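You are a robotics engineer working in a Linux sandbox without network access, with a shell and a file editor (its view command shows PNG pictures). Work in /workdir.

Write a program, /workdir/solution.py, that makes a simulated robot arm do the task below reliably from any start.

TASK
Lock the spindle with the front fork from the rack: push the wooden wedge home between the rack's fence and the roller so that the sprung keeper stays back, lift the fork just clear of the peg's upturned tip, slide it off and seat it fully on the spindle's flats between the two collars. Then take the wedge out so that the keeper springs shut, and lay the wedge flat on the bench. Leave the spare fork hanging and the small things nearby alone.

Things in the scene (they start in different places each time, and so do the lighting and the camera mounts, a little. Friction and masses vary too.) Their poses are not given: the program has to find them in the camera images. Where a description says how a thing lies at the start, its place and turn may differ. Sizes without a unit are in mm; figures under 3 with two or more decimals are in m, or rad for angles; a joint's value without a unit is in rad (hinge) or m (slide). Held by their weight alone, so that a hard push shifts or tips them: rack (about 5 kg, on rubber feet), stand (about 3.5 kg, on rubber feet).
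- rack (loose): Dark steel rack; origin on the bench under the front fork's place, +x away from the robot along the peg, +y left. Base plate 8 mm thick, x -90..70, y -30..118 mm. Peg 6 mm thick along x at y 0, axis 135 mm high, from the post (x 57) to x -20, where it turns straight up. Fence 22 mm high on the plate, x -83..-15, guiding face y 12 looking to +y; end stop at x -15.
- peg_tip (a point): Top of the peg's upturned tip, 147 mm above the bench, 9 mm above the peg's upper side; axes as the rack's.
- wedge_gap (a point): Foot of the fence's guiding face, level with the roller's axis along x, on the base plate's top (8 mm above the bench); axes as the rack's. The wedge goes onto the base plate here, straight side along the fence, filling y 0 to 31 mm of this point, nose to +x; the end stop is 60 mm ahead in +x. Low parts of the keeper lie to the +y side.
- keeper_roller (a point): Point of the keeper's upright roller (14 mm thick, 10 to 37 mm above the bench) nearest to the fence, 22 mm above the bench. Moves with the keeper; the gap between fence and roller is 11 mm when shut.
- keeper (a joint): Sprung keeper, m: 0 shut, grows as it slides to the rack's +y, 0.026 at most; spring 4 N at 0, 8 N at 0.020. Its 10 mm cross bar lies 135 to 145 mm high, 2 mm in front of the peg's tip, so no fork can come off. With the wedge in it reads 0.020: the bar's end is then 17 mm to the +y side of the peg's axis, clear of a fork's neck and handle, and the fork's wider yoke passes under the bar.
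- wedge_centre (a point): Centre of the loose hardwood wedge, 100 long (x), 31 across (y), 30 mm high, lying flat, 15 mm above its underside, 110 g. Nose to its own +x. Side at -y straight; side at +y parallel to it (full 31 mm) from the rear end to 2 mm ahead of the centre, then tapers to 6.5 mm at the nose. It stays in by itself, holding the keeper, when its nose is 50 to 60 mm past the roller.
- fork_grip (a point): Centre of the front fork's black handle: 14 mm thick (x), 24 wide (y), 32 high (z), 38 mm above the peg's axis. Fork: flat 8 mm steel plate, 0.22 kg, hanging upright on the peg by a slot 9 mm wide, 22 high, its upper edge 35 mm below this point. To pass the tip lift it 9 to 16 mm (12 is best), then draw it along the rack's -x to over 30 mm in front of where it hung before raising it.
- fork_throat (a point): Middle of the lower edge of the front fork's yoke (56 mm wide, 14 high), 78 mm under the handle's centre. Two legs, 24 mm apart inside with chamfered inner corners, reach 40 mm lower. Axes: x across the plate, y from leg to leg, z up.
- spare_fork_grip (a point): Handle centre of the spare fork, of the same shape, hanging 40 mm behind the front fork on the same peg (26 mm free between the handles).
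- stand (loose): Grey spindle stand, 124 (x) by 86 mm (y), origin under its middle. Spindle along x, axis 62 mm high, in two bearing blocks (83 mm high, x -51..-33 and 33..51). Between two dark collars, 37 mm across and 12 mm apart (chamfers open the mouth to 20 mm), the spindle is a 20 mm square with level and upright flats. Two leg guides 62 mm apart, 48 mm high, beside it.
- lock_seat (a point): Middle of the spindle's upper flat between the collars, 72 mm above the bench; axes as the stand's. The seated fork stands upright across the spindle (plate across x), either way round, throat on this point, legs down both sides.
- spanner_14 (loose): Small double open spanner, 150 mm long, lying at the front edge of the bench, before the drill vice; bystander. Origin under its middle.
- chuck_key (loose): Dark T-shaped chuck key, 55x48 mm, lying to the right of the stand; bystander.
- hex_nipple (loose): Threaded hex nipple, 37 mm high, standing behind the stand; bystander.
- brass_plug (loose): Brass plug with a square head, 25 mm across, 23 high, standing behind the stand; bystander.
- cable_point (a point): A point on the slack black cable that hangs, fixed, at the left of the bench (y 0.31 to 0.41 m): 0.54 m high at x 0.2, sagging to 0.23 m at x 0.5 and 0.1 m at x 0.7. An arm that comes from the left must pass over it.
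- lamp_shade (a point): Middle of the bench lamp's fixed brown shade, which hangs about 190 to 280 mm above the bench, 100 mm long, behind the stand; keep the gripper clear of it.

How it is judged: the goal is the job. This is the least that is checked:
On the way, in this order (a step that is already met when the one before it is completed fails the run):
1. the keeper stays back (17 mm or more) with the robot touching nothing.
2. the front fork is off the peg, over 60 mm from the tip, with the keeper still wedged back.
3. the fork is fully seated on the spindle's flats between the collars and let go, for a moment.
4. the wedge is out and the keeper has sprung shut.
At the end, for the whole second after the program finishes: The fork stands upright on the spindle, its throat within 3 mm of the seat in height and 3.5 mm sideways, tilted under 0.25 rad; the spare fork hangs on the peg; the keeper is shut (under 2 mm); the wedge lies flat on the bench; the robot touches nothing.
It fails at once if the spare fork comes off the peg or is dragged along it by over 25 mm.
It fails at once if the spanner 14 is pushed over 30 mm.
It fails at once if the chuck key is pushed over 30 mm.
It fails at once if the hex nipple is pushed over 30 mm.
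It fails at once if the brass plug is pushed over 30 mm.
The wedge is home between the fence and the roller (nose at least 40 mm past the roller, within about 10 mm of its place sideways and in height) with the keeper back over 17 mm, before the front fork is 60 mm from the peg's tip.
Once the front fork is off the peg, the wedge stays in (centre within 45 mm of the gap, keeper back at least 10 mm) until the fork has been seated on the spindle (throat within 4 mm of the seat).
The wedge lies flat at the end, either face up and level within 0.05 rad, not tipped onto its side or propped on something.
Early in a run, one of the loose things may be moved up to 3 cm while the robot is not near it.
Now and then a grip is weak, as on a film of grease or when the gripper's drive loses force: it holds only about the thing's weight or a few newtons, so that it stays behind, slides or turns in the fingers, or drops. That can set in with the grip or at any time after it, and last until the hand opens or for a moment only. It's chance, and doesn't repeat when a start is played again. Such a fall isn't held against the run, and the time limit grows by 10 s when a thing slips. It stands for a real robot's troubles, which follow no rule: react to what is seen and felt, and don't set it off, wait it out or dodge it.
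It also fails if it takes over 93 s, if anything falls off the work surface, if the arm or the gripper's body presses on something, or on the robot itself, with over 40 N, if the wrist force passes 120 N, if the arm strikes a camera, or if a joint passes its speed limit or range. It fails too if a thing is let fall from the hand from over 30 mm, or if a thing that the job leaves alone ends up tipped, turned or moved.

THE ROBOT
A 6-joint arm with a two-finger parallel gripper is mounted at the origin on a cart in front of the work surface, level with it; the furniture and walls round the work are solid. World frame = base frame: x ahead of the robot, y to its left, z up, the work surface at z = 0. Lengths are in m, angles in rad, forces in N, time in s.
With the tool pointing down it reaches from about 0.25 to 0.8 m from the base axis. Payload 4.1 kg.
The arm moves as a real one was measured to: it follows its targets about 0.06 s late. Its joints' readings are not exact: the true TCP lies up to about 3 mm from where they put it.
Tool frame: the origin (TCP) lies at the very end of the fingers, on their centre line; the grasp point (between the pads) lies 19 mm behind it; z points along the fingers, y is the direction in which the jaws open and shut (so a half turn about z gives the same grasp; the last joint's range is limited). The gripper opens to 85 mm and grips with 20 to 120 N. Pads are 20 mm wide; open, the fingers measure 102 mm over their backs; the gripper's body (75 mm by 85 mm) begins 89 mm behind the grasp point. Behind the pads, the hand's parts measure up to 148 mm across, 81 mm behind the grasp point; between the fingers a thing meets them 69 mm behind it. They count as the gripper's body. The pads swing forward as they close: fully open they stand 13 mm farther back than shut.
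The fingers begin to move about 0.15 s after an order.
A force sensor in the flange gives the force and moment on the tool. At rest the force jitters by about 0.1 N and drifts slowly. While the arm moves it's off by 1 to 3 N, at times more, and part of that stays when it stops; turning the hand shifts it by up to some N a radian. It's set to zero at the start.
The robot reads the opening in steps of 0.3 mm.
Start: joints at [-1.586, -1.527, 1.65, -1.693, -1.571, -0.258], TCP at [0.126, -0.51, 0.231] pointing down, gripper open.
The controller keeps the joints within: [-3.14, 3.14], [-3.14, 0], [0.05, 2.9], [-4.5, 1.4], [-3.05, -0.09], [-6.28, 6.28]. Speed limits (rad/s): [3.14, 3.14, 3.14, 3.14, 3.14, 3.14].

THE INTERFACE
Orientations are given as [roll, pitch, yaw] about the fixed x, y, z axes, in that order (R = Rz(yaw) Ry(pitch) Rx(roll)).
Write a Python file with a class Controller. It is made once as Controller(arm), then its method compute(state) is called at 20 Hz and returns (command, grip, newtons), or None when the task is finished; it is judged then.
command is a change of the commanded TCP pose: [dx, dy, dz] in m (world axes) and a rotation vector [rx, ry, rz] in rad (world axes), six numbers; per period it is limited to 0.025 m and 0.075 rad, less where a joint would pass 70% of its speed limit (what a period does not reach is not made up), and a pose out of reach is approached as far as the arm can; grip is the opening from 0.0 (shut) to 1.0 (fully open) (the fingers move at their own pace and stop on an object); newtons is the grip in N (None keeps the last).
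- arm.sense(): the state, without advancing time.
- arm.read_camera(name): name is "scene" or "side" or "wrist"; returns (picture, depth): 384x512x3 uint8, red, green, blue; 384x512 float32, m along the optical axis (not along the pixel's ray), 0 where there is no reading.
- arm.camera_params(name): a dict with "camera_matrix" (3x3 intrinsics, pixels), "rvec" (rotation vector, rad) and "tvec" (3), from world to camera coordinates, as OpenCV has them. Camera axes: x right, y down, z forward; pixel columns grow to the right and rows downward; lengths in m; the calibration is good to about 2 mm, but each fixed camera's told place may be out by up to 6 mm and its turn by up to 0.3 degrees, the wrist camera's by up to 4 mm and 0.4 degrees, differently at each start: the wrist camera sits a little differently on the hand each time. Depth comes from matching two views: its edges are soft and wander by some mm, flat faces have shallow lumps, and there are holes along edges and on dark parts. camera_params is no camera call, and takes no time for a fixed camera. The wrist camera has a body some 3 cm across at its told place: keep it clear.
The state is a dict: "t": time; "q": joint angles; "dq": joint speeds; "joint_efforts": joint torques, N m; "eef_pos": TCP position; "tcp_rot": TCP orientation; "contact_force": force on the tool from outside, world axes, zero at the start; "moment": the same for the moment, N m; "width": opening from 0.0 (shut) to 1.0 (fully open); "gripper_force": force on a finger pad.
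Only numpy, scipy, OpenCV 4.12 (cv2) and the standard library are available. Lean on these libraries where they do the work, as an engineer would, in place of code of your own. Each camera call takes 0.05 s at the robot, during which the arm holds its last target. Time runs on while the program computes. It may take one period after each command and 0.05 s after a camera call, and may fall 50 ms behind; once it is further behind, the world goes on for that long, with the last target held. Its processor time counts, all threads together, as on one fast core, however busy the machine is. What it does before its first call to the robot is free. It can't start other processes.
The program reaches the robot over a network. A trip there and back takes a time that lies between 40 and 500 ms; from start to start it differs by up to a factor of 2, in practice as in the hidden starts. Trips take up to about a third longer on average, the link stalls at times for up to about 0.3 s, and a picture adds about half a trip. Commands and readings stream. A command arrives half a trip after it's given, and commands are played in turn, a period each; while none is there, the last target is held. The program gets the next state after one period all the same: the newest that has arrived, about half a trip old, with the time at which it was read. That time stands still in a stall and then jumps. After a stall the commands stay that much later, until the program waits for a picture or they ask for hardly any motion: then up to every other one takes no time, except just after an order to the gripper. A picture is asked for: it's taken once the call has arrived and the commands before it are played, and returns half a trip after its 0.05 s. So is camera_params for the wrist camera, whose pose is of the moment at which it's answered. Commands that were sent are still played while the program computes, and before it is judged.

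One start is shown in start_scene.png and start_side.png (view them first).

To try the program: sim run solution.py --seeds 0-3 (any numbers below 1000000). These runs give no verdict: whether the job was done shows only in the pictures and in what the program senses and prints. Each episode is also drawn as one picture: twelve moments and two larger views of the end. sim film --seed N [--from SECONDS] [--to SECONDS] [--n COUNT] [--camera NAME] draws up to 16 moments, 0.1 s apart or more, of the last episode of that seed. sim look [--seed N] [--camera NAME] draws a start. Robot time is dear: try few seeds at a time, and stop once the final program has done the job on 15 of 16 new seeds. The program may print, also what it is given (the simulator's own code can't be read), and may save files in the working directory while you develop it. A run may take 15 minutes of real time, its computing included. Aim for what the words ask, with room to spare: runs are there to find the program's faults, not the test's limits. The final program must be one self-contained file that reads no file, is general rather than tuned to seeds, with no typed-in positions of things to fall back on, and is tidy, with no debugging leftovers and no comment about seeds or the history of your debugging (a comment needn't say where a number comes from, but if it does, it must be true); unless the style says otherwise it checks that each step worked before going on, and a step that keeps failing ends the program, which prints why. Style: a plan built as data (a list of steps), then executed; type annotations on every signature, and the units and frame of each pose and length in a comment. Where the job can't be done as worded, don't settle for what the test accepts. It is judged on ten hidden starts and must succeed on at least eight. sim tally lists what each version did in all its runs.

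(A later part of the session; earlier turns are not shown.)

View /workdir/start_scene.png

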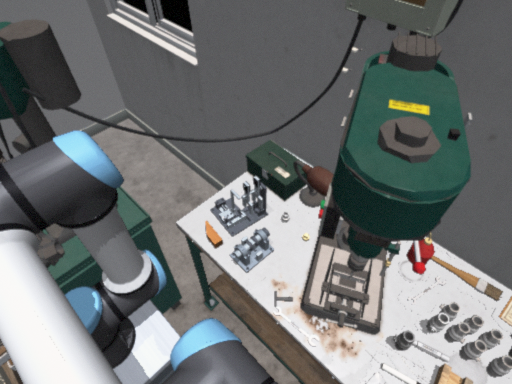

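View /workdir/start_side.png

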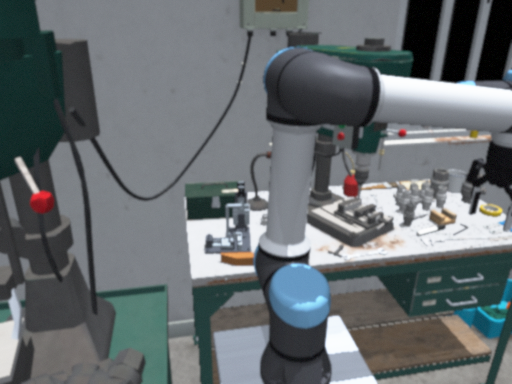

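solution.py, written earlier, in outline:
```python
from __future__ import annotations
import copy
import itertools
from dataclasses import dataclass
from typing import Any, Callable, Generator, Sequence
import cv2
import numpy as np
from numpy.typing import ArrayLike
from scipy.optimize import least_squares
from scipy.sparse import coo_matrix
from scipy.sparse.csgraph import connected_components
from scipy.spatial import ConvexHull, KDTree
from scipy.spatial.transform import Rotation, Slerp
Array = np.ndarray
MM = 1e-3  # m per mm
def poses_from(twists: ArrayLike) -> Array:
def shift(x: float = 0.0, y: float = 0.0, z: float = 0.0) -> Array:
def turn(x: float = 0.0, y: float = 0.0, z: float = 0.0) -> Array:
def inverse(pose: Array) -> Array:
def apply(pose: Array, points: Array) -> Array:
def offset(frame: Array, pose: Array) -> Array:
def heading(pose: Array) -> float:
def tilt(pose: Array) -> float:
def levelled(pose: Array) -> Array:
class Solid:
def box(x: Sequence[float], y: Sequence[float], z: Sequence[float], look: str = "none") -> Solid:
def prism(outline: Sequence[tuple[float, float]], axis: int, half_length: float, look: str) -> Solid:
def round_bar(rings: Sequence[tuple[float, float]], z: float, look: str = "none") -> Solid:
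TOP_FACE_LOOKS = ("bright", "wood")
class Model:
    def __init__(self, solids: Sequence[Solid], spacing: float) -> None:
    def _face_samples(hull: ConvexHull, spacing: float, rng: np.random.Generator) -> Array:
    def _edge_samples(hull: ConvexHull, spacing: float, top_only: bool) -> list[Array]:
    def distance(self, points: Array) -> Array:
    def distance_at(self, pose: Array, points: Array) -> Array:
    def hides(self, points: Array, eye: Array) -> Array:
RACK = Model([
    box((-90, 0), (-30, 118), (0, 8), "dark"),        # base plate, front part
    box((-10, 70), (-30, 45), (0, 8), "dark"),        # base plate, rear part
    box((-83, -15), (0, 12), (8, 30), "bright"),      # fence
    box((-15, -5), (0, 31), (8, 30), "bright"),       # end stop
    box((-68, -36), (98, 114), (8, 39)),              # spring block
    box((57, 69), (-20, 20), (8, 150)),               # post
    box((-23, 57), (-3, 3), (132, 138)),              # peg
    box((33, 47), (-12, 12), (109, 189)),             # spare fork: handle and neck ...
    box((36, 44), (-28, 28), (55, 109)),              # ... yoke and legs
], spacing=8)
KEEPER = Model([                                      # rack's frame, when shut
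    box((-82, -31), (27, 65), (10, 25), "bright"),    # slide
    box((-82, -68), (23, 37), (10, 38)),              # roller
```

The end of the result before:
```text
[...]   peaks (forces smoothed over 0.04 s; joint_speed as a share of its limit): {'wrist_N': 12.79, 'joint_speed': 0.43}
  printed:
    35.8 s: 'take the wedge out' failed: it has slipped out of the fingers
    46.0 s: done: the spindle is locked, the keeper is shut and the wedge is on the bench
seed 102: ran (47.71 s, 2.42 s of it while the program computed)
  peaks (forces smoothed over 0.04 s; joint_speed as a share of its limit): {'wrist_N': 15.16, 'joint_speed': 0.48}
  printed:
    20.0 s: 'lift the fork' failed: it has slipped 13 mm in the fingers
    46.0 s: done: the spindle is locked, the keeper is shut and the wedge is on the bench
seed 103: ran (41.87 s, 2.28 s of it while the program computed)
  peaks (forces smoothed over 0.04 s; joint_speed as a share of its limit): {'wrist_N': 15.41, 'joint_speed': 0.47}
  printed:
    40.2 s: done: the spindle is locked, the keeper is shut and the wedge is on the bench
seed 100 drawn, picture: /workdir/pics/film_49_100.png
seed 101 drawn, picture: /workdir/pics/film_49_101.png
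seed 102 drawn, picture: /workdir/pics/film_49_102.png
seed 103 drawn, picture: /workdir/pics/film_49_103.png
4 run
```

```bash
cd /workdir && cat > ends.py <<'E'
import sys,glob,cv2,numpy as np,os
ims=[]
for s in sys.argv[1:]:
    f=max(glob.glob('pics/film_*_%s.png'%s),key=os.path.getmtime);a=cv2.imread(f)[675:]
    side=cv2.resize(a[170:370,760:1027],(600,450),interpolation=cv2.INTER_CUBIC)
    b=np.hstack([a[:450,:600],side]);cv2.putText(b,s,(10,440),0,1,(0,255,255),2);ims.append(b)
ims+=[ims[0]*0]*(len(ims)%2)
cv2.imwrite('pics/ends.png',np.vstack([np.hstack(ims[i:i+2]) for i in range(0,len(ims),2)]))
E
python3 ends.py 100 101 102 103; sim tally | tail -3
```

View /workdir/pics/ends.png

```text
version 14, dev.py: 1 runs, on seeds 14; peak wrist force 128 N, highest fall 18 mm, largest shift of a thing to be left alone 0 mm
version 15, dev.py: 1 runs, on seeds 14; peak wrist force 15 N, highest fall 23 mm, largest shift of a thing to be left alone 0 mm
version 16, solution.py as it stands: 4 runs, on seeds 100-103; peak wrist force 15 N, highest fall 0 mm, largest shift of a thing to be left alone 0 mm
```

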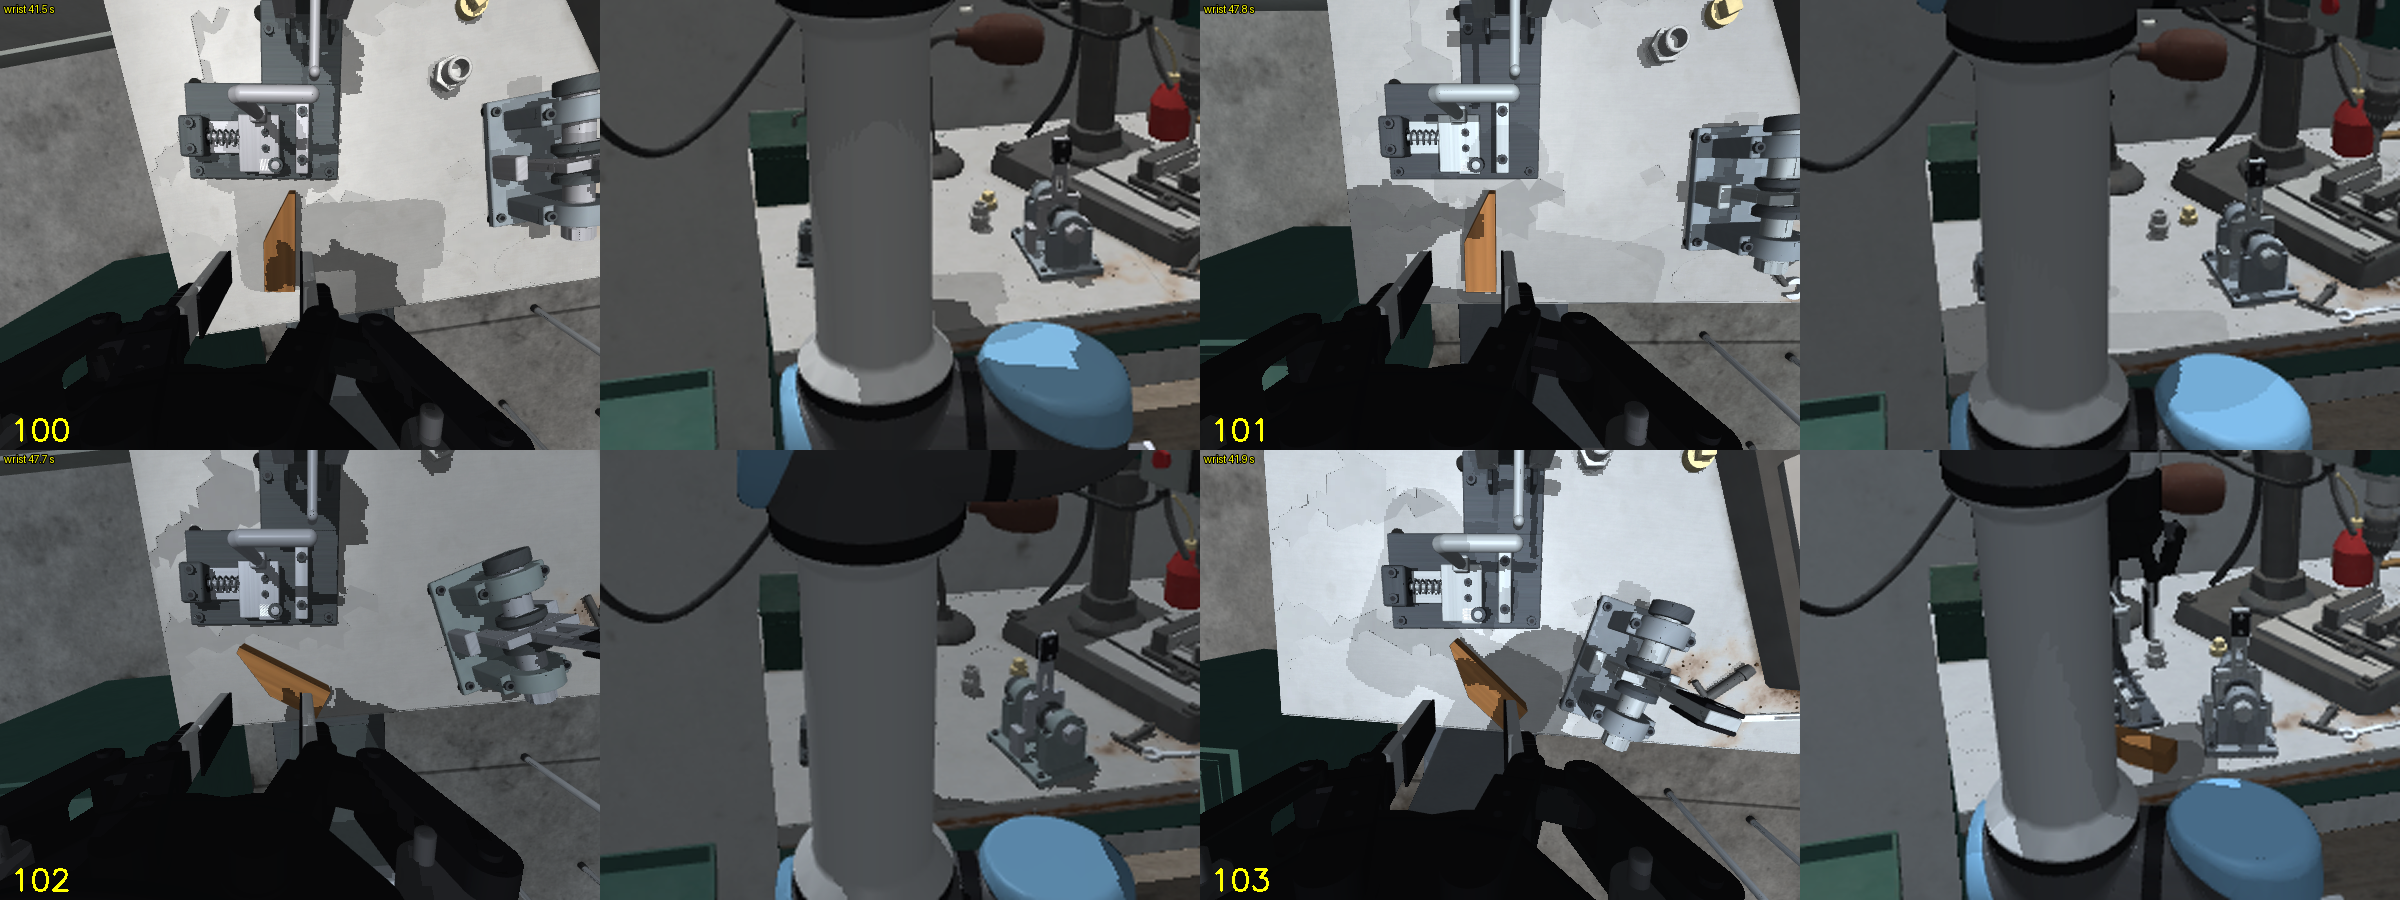

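```bash
cd /workdir && sim run solution.py --seeds 104-109 | grep -v drawn; python3 ends.py 104 105 106 107 108 109
```

View /workdir/pics/ends.png

```text
seed 104: ran (43.5 s, 2.27 s of it while the program computed)
  peaks (forces smoothed over 0.04 s; joint_speed as a share of its limit): {'wrist_N': 15.62, 'joint_speed': 0.45}
  printed:
    41.7 s: done: the spindle is locked, the keeper is shut and the wedge is on the bench
seed 105: ran (41.37 s, 2.27 s of it while the program computed)
  peaks (forces smoothed over 0.04 s; joint_speed as a share of its limit): {'wrist_N': 15.6, 'joint_speed': 0.46}
  printed:
    39.7 s: done: the spindle is locked, the keeper is shut and the wedge is on the bench
seed 106: ran (48.03 s, 2.39 s of it while the program computed)
  peaks (forces smoothed over 0.04 s; joint_speed as a share of its limit): {'wrist_N': 14.37, 'joint_speed': 0.42}
  printed:
    46.3 s: done: the spindle is locked, the keeper is shut and the wedge is on the bench
seed 107: ran (43.72 s, 2.28 s of it while the program computed)
  peaks (forces smoothed over 0.04 s; joint_speed as a share of its limit): {'wrist_N': 14.55, 'joint_speed': 0.47}
  printed:
    42.0 s: done: the spindle is locked, the keeper is shut and the wedge is on the bench
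seed 108: ran (40.76 s, 2.4 s of it while the program computed)
  peaks (forces smoothed over 0.04 s; joint_speed as a share of its limit): {'wrist_N': 13.29, 'joint_speed': 0.45}
  printed:
    39.1 s: done: the spindle is locked, the keeper is shut and the wedge is on the bench
seed 109: ran (41.99 s, 2.25 s of it while the program computed)
  peaks (forces smoothed over 0.04 s; joint_speed as a share of its limit): {'wrist_N': 15.58, 'joint_speed': 0.46}
  printed:
    40.3 s: done: the spindle is locked, the keeper is shut and the wedge is on the bench
6 run
```

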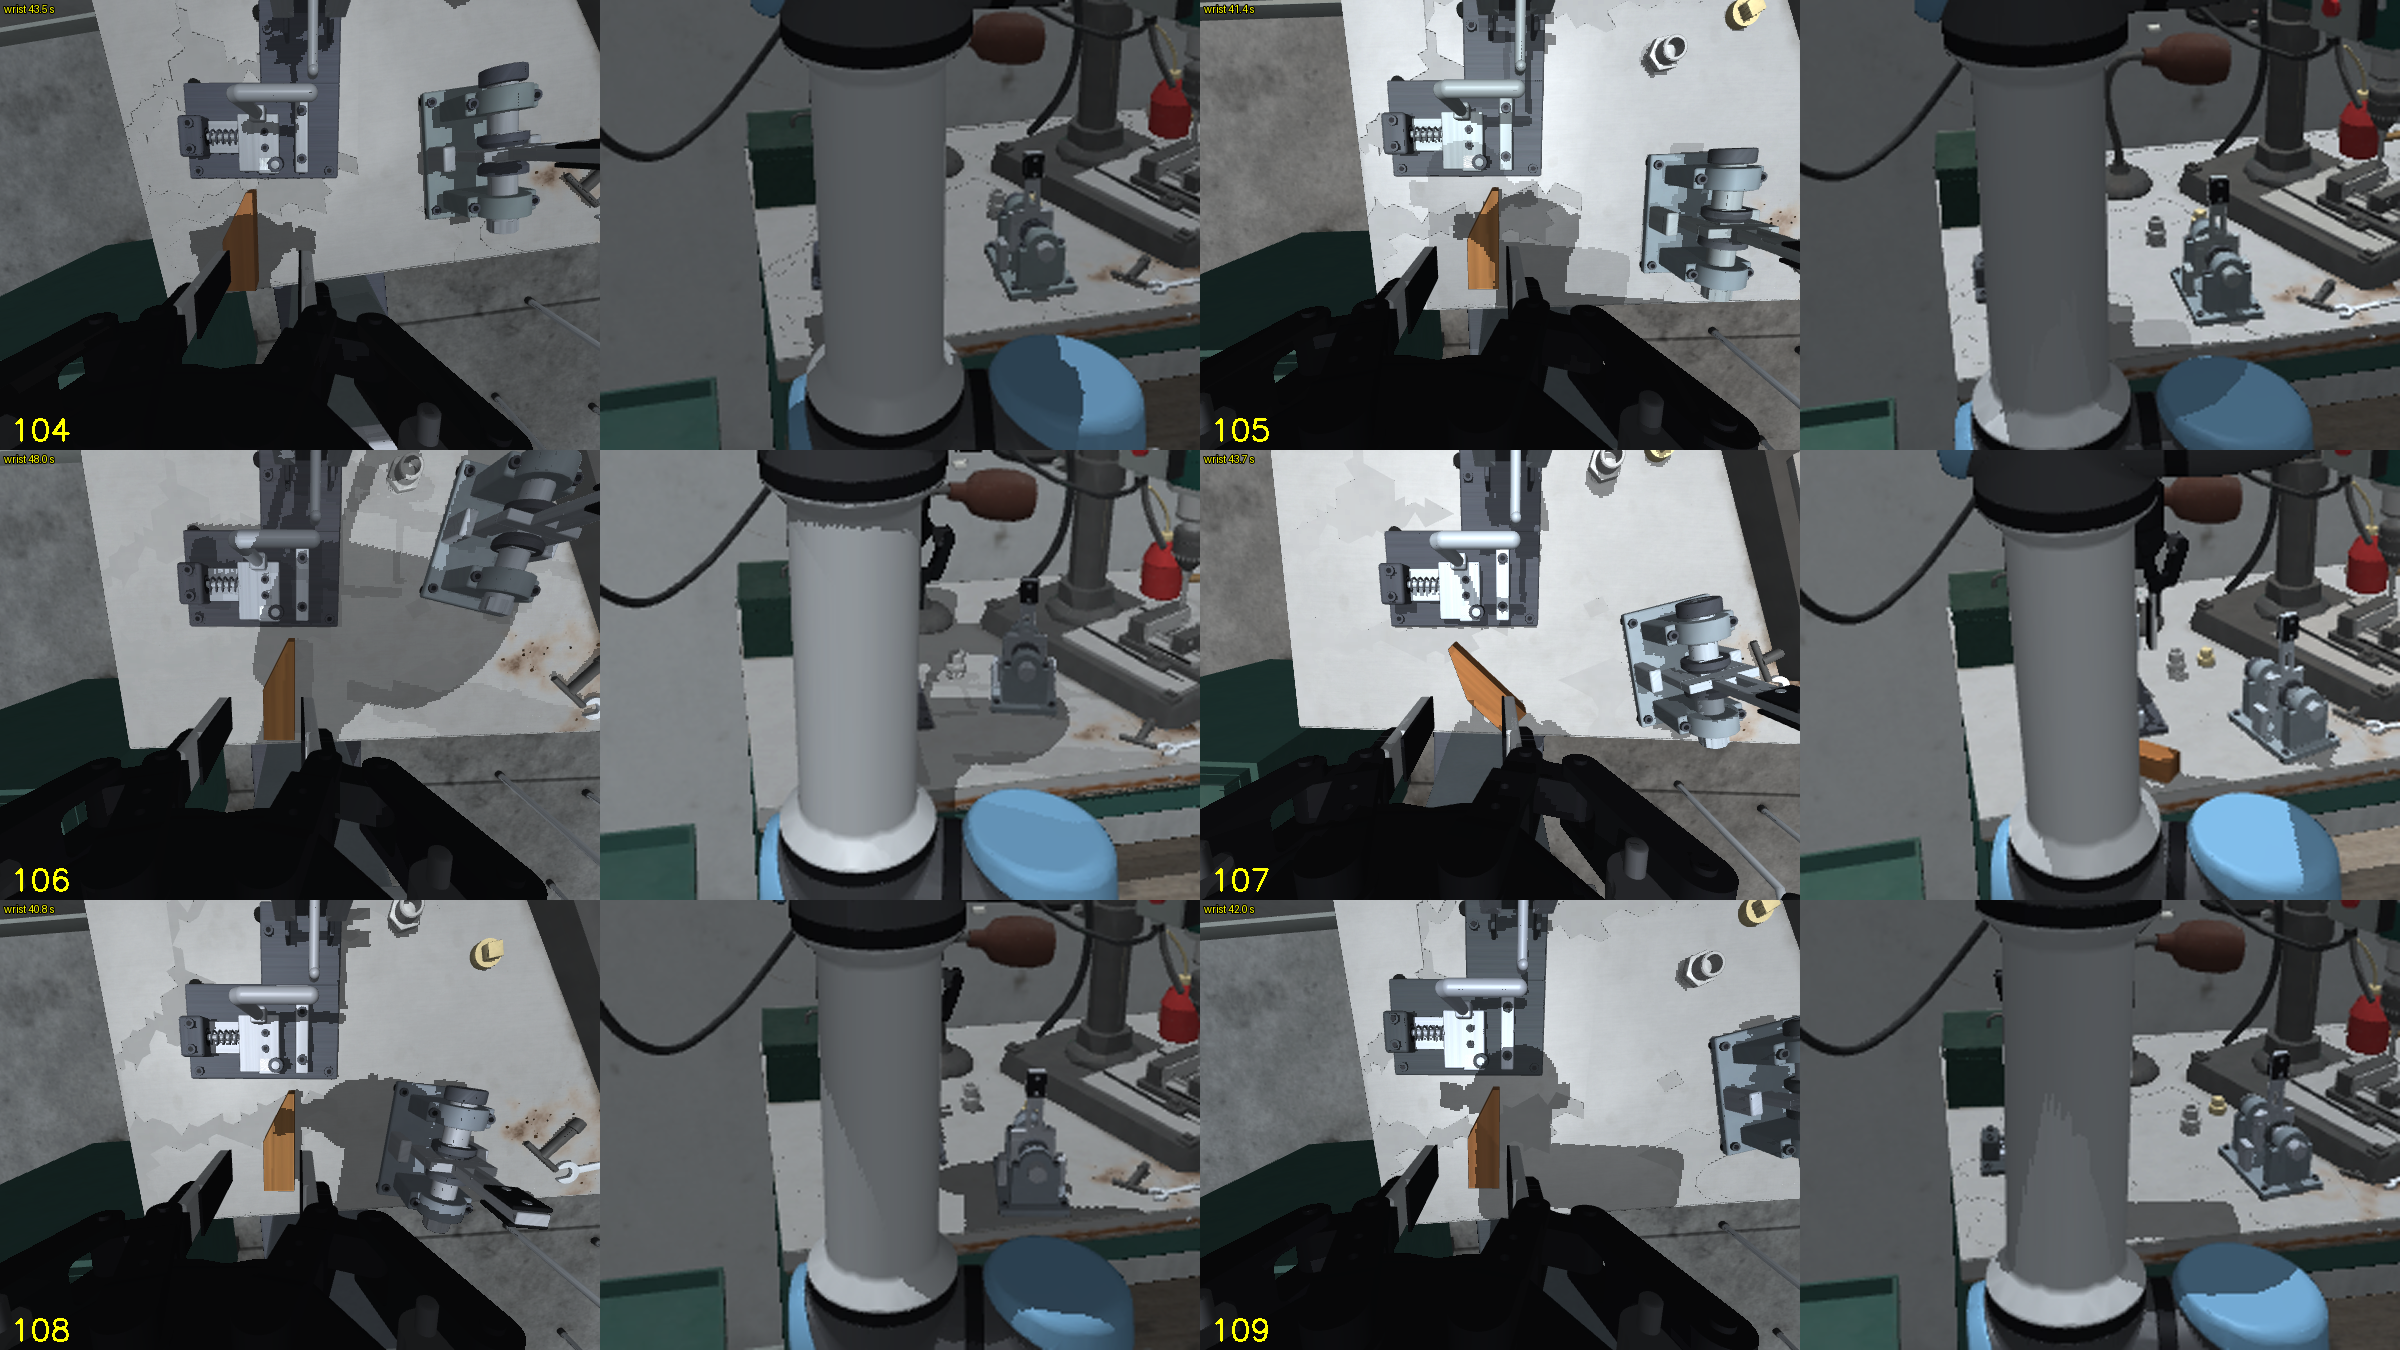

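```bash
cd /workdir && sim run solution.py --seeds 110-115 | grep -v drawn; python3 ends.py 110 111 112 113 114 115; sim tally; md5sum solution.py
```

View /workdir/pics/ends.png

```text
seed 110: ran (44.69 s, 2.6 s of it while the program computed)
  peaks (forces smoothed over 0.04 s; joint_speed as a share of its limit): {'wrist_N': 14.38, 'joint_speed': 0.39}
  printed:
    33.1 s: 'take the wedge out' failed: it has slipped out of the fingers
    43.0 s: done: the spindle is locked, the keeper is shut and the wedge is on the bench
seed 111: ran (40.59 s, 2.18 s of it while the program computed)
  peaks (forces smoothed over 0.04 s; joint_speed as a share of its limit): {'wrist_N': 16.43, 'joint_speed': 0.42}
  printed:
    38.9 s: done: the spindle is locked, the keeper is shut and the wedge is on the bench
seed 112: ran (44.58 s, 2.23 s of it while the program computed)
  peaks (forces smoothed over 0.04 s; joint_speed as a share of its limit): {'wrist_N': 13.1, 'joint_speed': 0.43}
  printed:
    42.9 s: done: the spindle is locked, the keeper is shut and the wedge is on the bench
seed 113: ran (41.86 s, 2.35 s of it while the program computed)
  peaks (forces smoothed over 0.04 s; joint_speed as a share of its limit): {'wrist_N': 17.2, 'joint_speed': 0.39}
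  printed:
    40.1 s: done: the spindle is locked, the keeper is shut and the wedge is on the bench
seed 114: ran (53.38 s, 3.14 s of it while the program computed)
  peaks (forces smoothed over 0.04 s; joint_speed as a share of its limit): {'wrist_N': 14.08, 'joint_speed': 0.48}
  printed:
    10.4 s: 'bring the wedge to the gap' failed: it has slipped 7 mm in the fingers
    41.2 s: 'take the wedge out' failed: it has slipped out of the fingers
    51.6 s: done: the spindle is locked, the keeper is shut and the wedge is on the bench
seed 115: ran (48.55 s, 2.4 s of it while the program computed)
  peaks (forces smoothed over 0.04 s; joint_speed as a share of its limit): {'wrist_N': 15.69, 'joint_speed': 0.42}
  printed:
    20.9 s: 'lift the fork' failed: it has slipped 13 mm in the fingers
    46.8 s: done: the spindle is locked, the keeper is shut and the wedge is on the bench
6 run
versions 1-4: 10 runs
version 5, dev.py: 8 runs, on seeds 4-11; peak wrist force 66 N, highest fall 4 mm, largest shift of a thing to be left alone 0 mm
version 6, dev.py: 2 runs, on seeds 9,11; peak wrist force 16 N, highest fall 0 mm, largest shift of a thing to be left alone 0 mm
version 7, dev.py: 2 runs, on seeds 12-13; peak wrist force 17 N, highest fall 74 mm, largest shift of a thing to be left alone 0 mm
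version 8, dev.py: 4 runs, on seeds 14-17; peak wrist force 89 N, highest fall 56 mm, largest shift of a thing to be left alone 0 mm
version 9, dev.py: 6 runs, on seeds 16-21; peak wrist force 59 N, highest fall 48 mm, largest shift of a thing to be left alone 41 mm
version 10, dev.py: 2 runs, on seeds 20-21; peak wrist force 2 N, highest fall 0 mm, largest shift of a thing to be left alone 0 mm
version 11, dev.py: 2 runs, on seeds 20-21; peak wrist force 16 N, highest fall 1 mm, largest shift of a thing to be left alone 0 mm
version 12, dev.py: 3 runs, on seeds 22-24; peak wrist force 67 N, highest fall 34 mm, largest shift of a thing to be left alone 40 mm
version 13, dev.py: 4 runs, on seeds 14,23-24; peak wrist force 122 N, highest fall 22 mm, largest shift of a thing to be left alone 0 mm
version 14, dev.py: 1 runs, on seeds 14; peak wrist force 128 N, highest fall 18 mm, largest shift of a thing to be left alone 0 mm
version 15, dev.py: 1 runs, on seeds 14; peak wrist force 15 N, highest fall 23 mm, largest shift of a thing to be left alone 0 mm
version 16, solution.py as it stands: 16 runs, on seeds 100-115; peak wrist force 17 N, highest fall 1 mm, largest shift of a thing to be left alone 0 mm
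7979f81c18d6aa3a5c9177598aa30a46  solution.py
```

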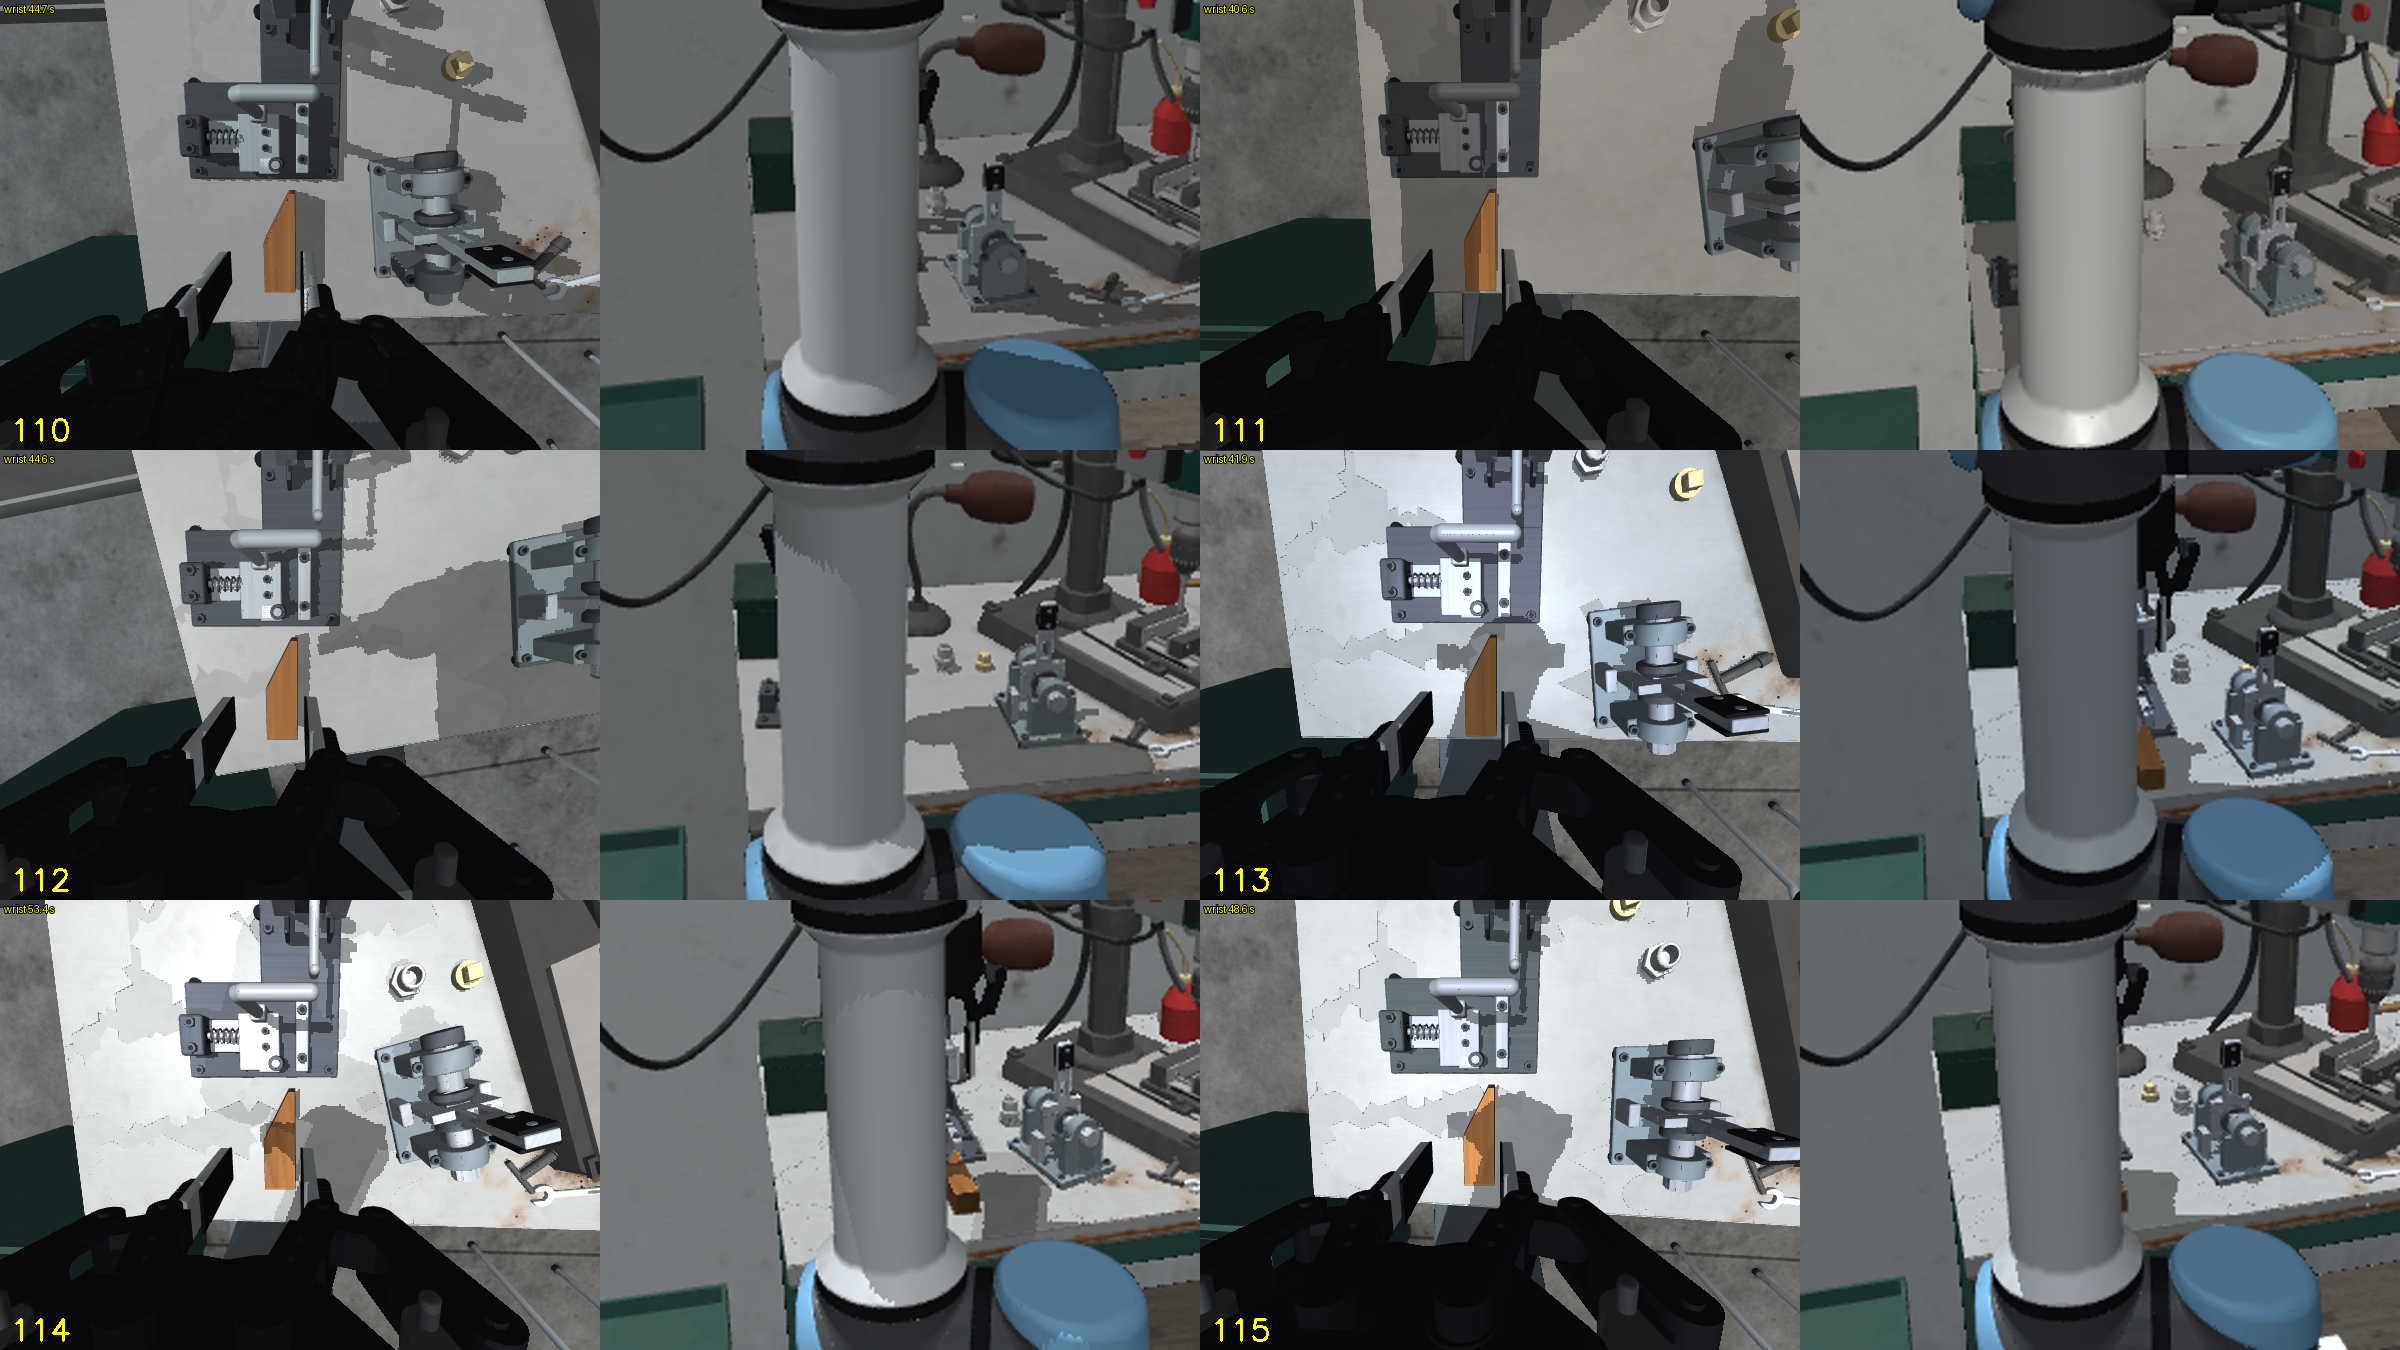

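```bash
cd /workdir && grep -n -i -E "seed|debug|todo|open\(|pickle|print\(" solution.py; python3 -c "import solution; print(len(solution.PLAN),'steps')"; wc -l solution.py; md5sum solution.py
```

```text
1333:        print(f"{self.robot.state['t']:.1f} s: {text}")
20 steps
1361 solution.py
7979f81c18d6aa3a5c9177598aa30a46  solution.py
```

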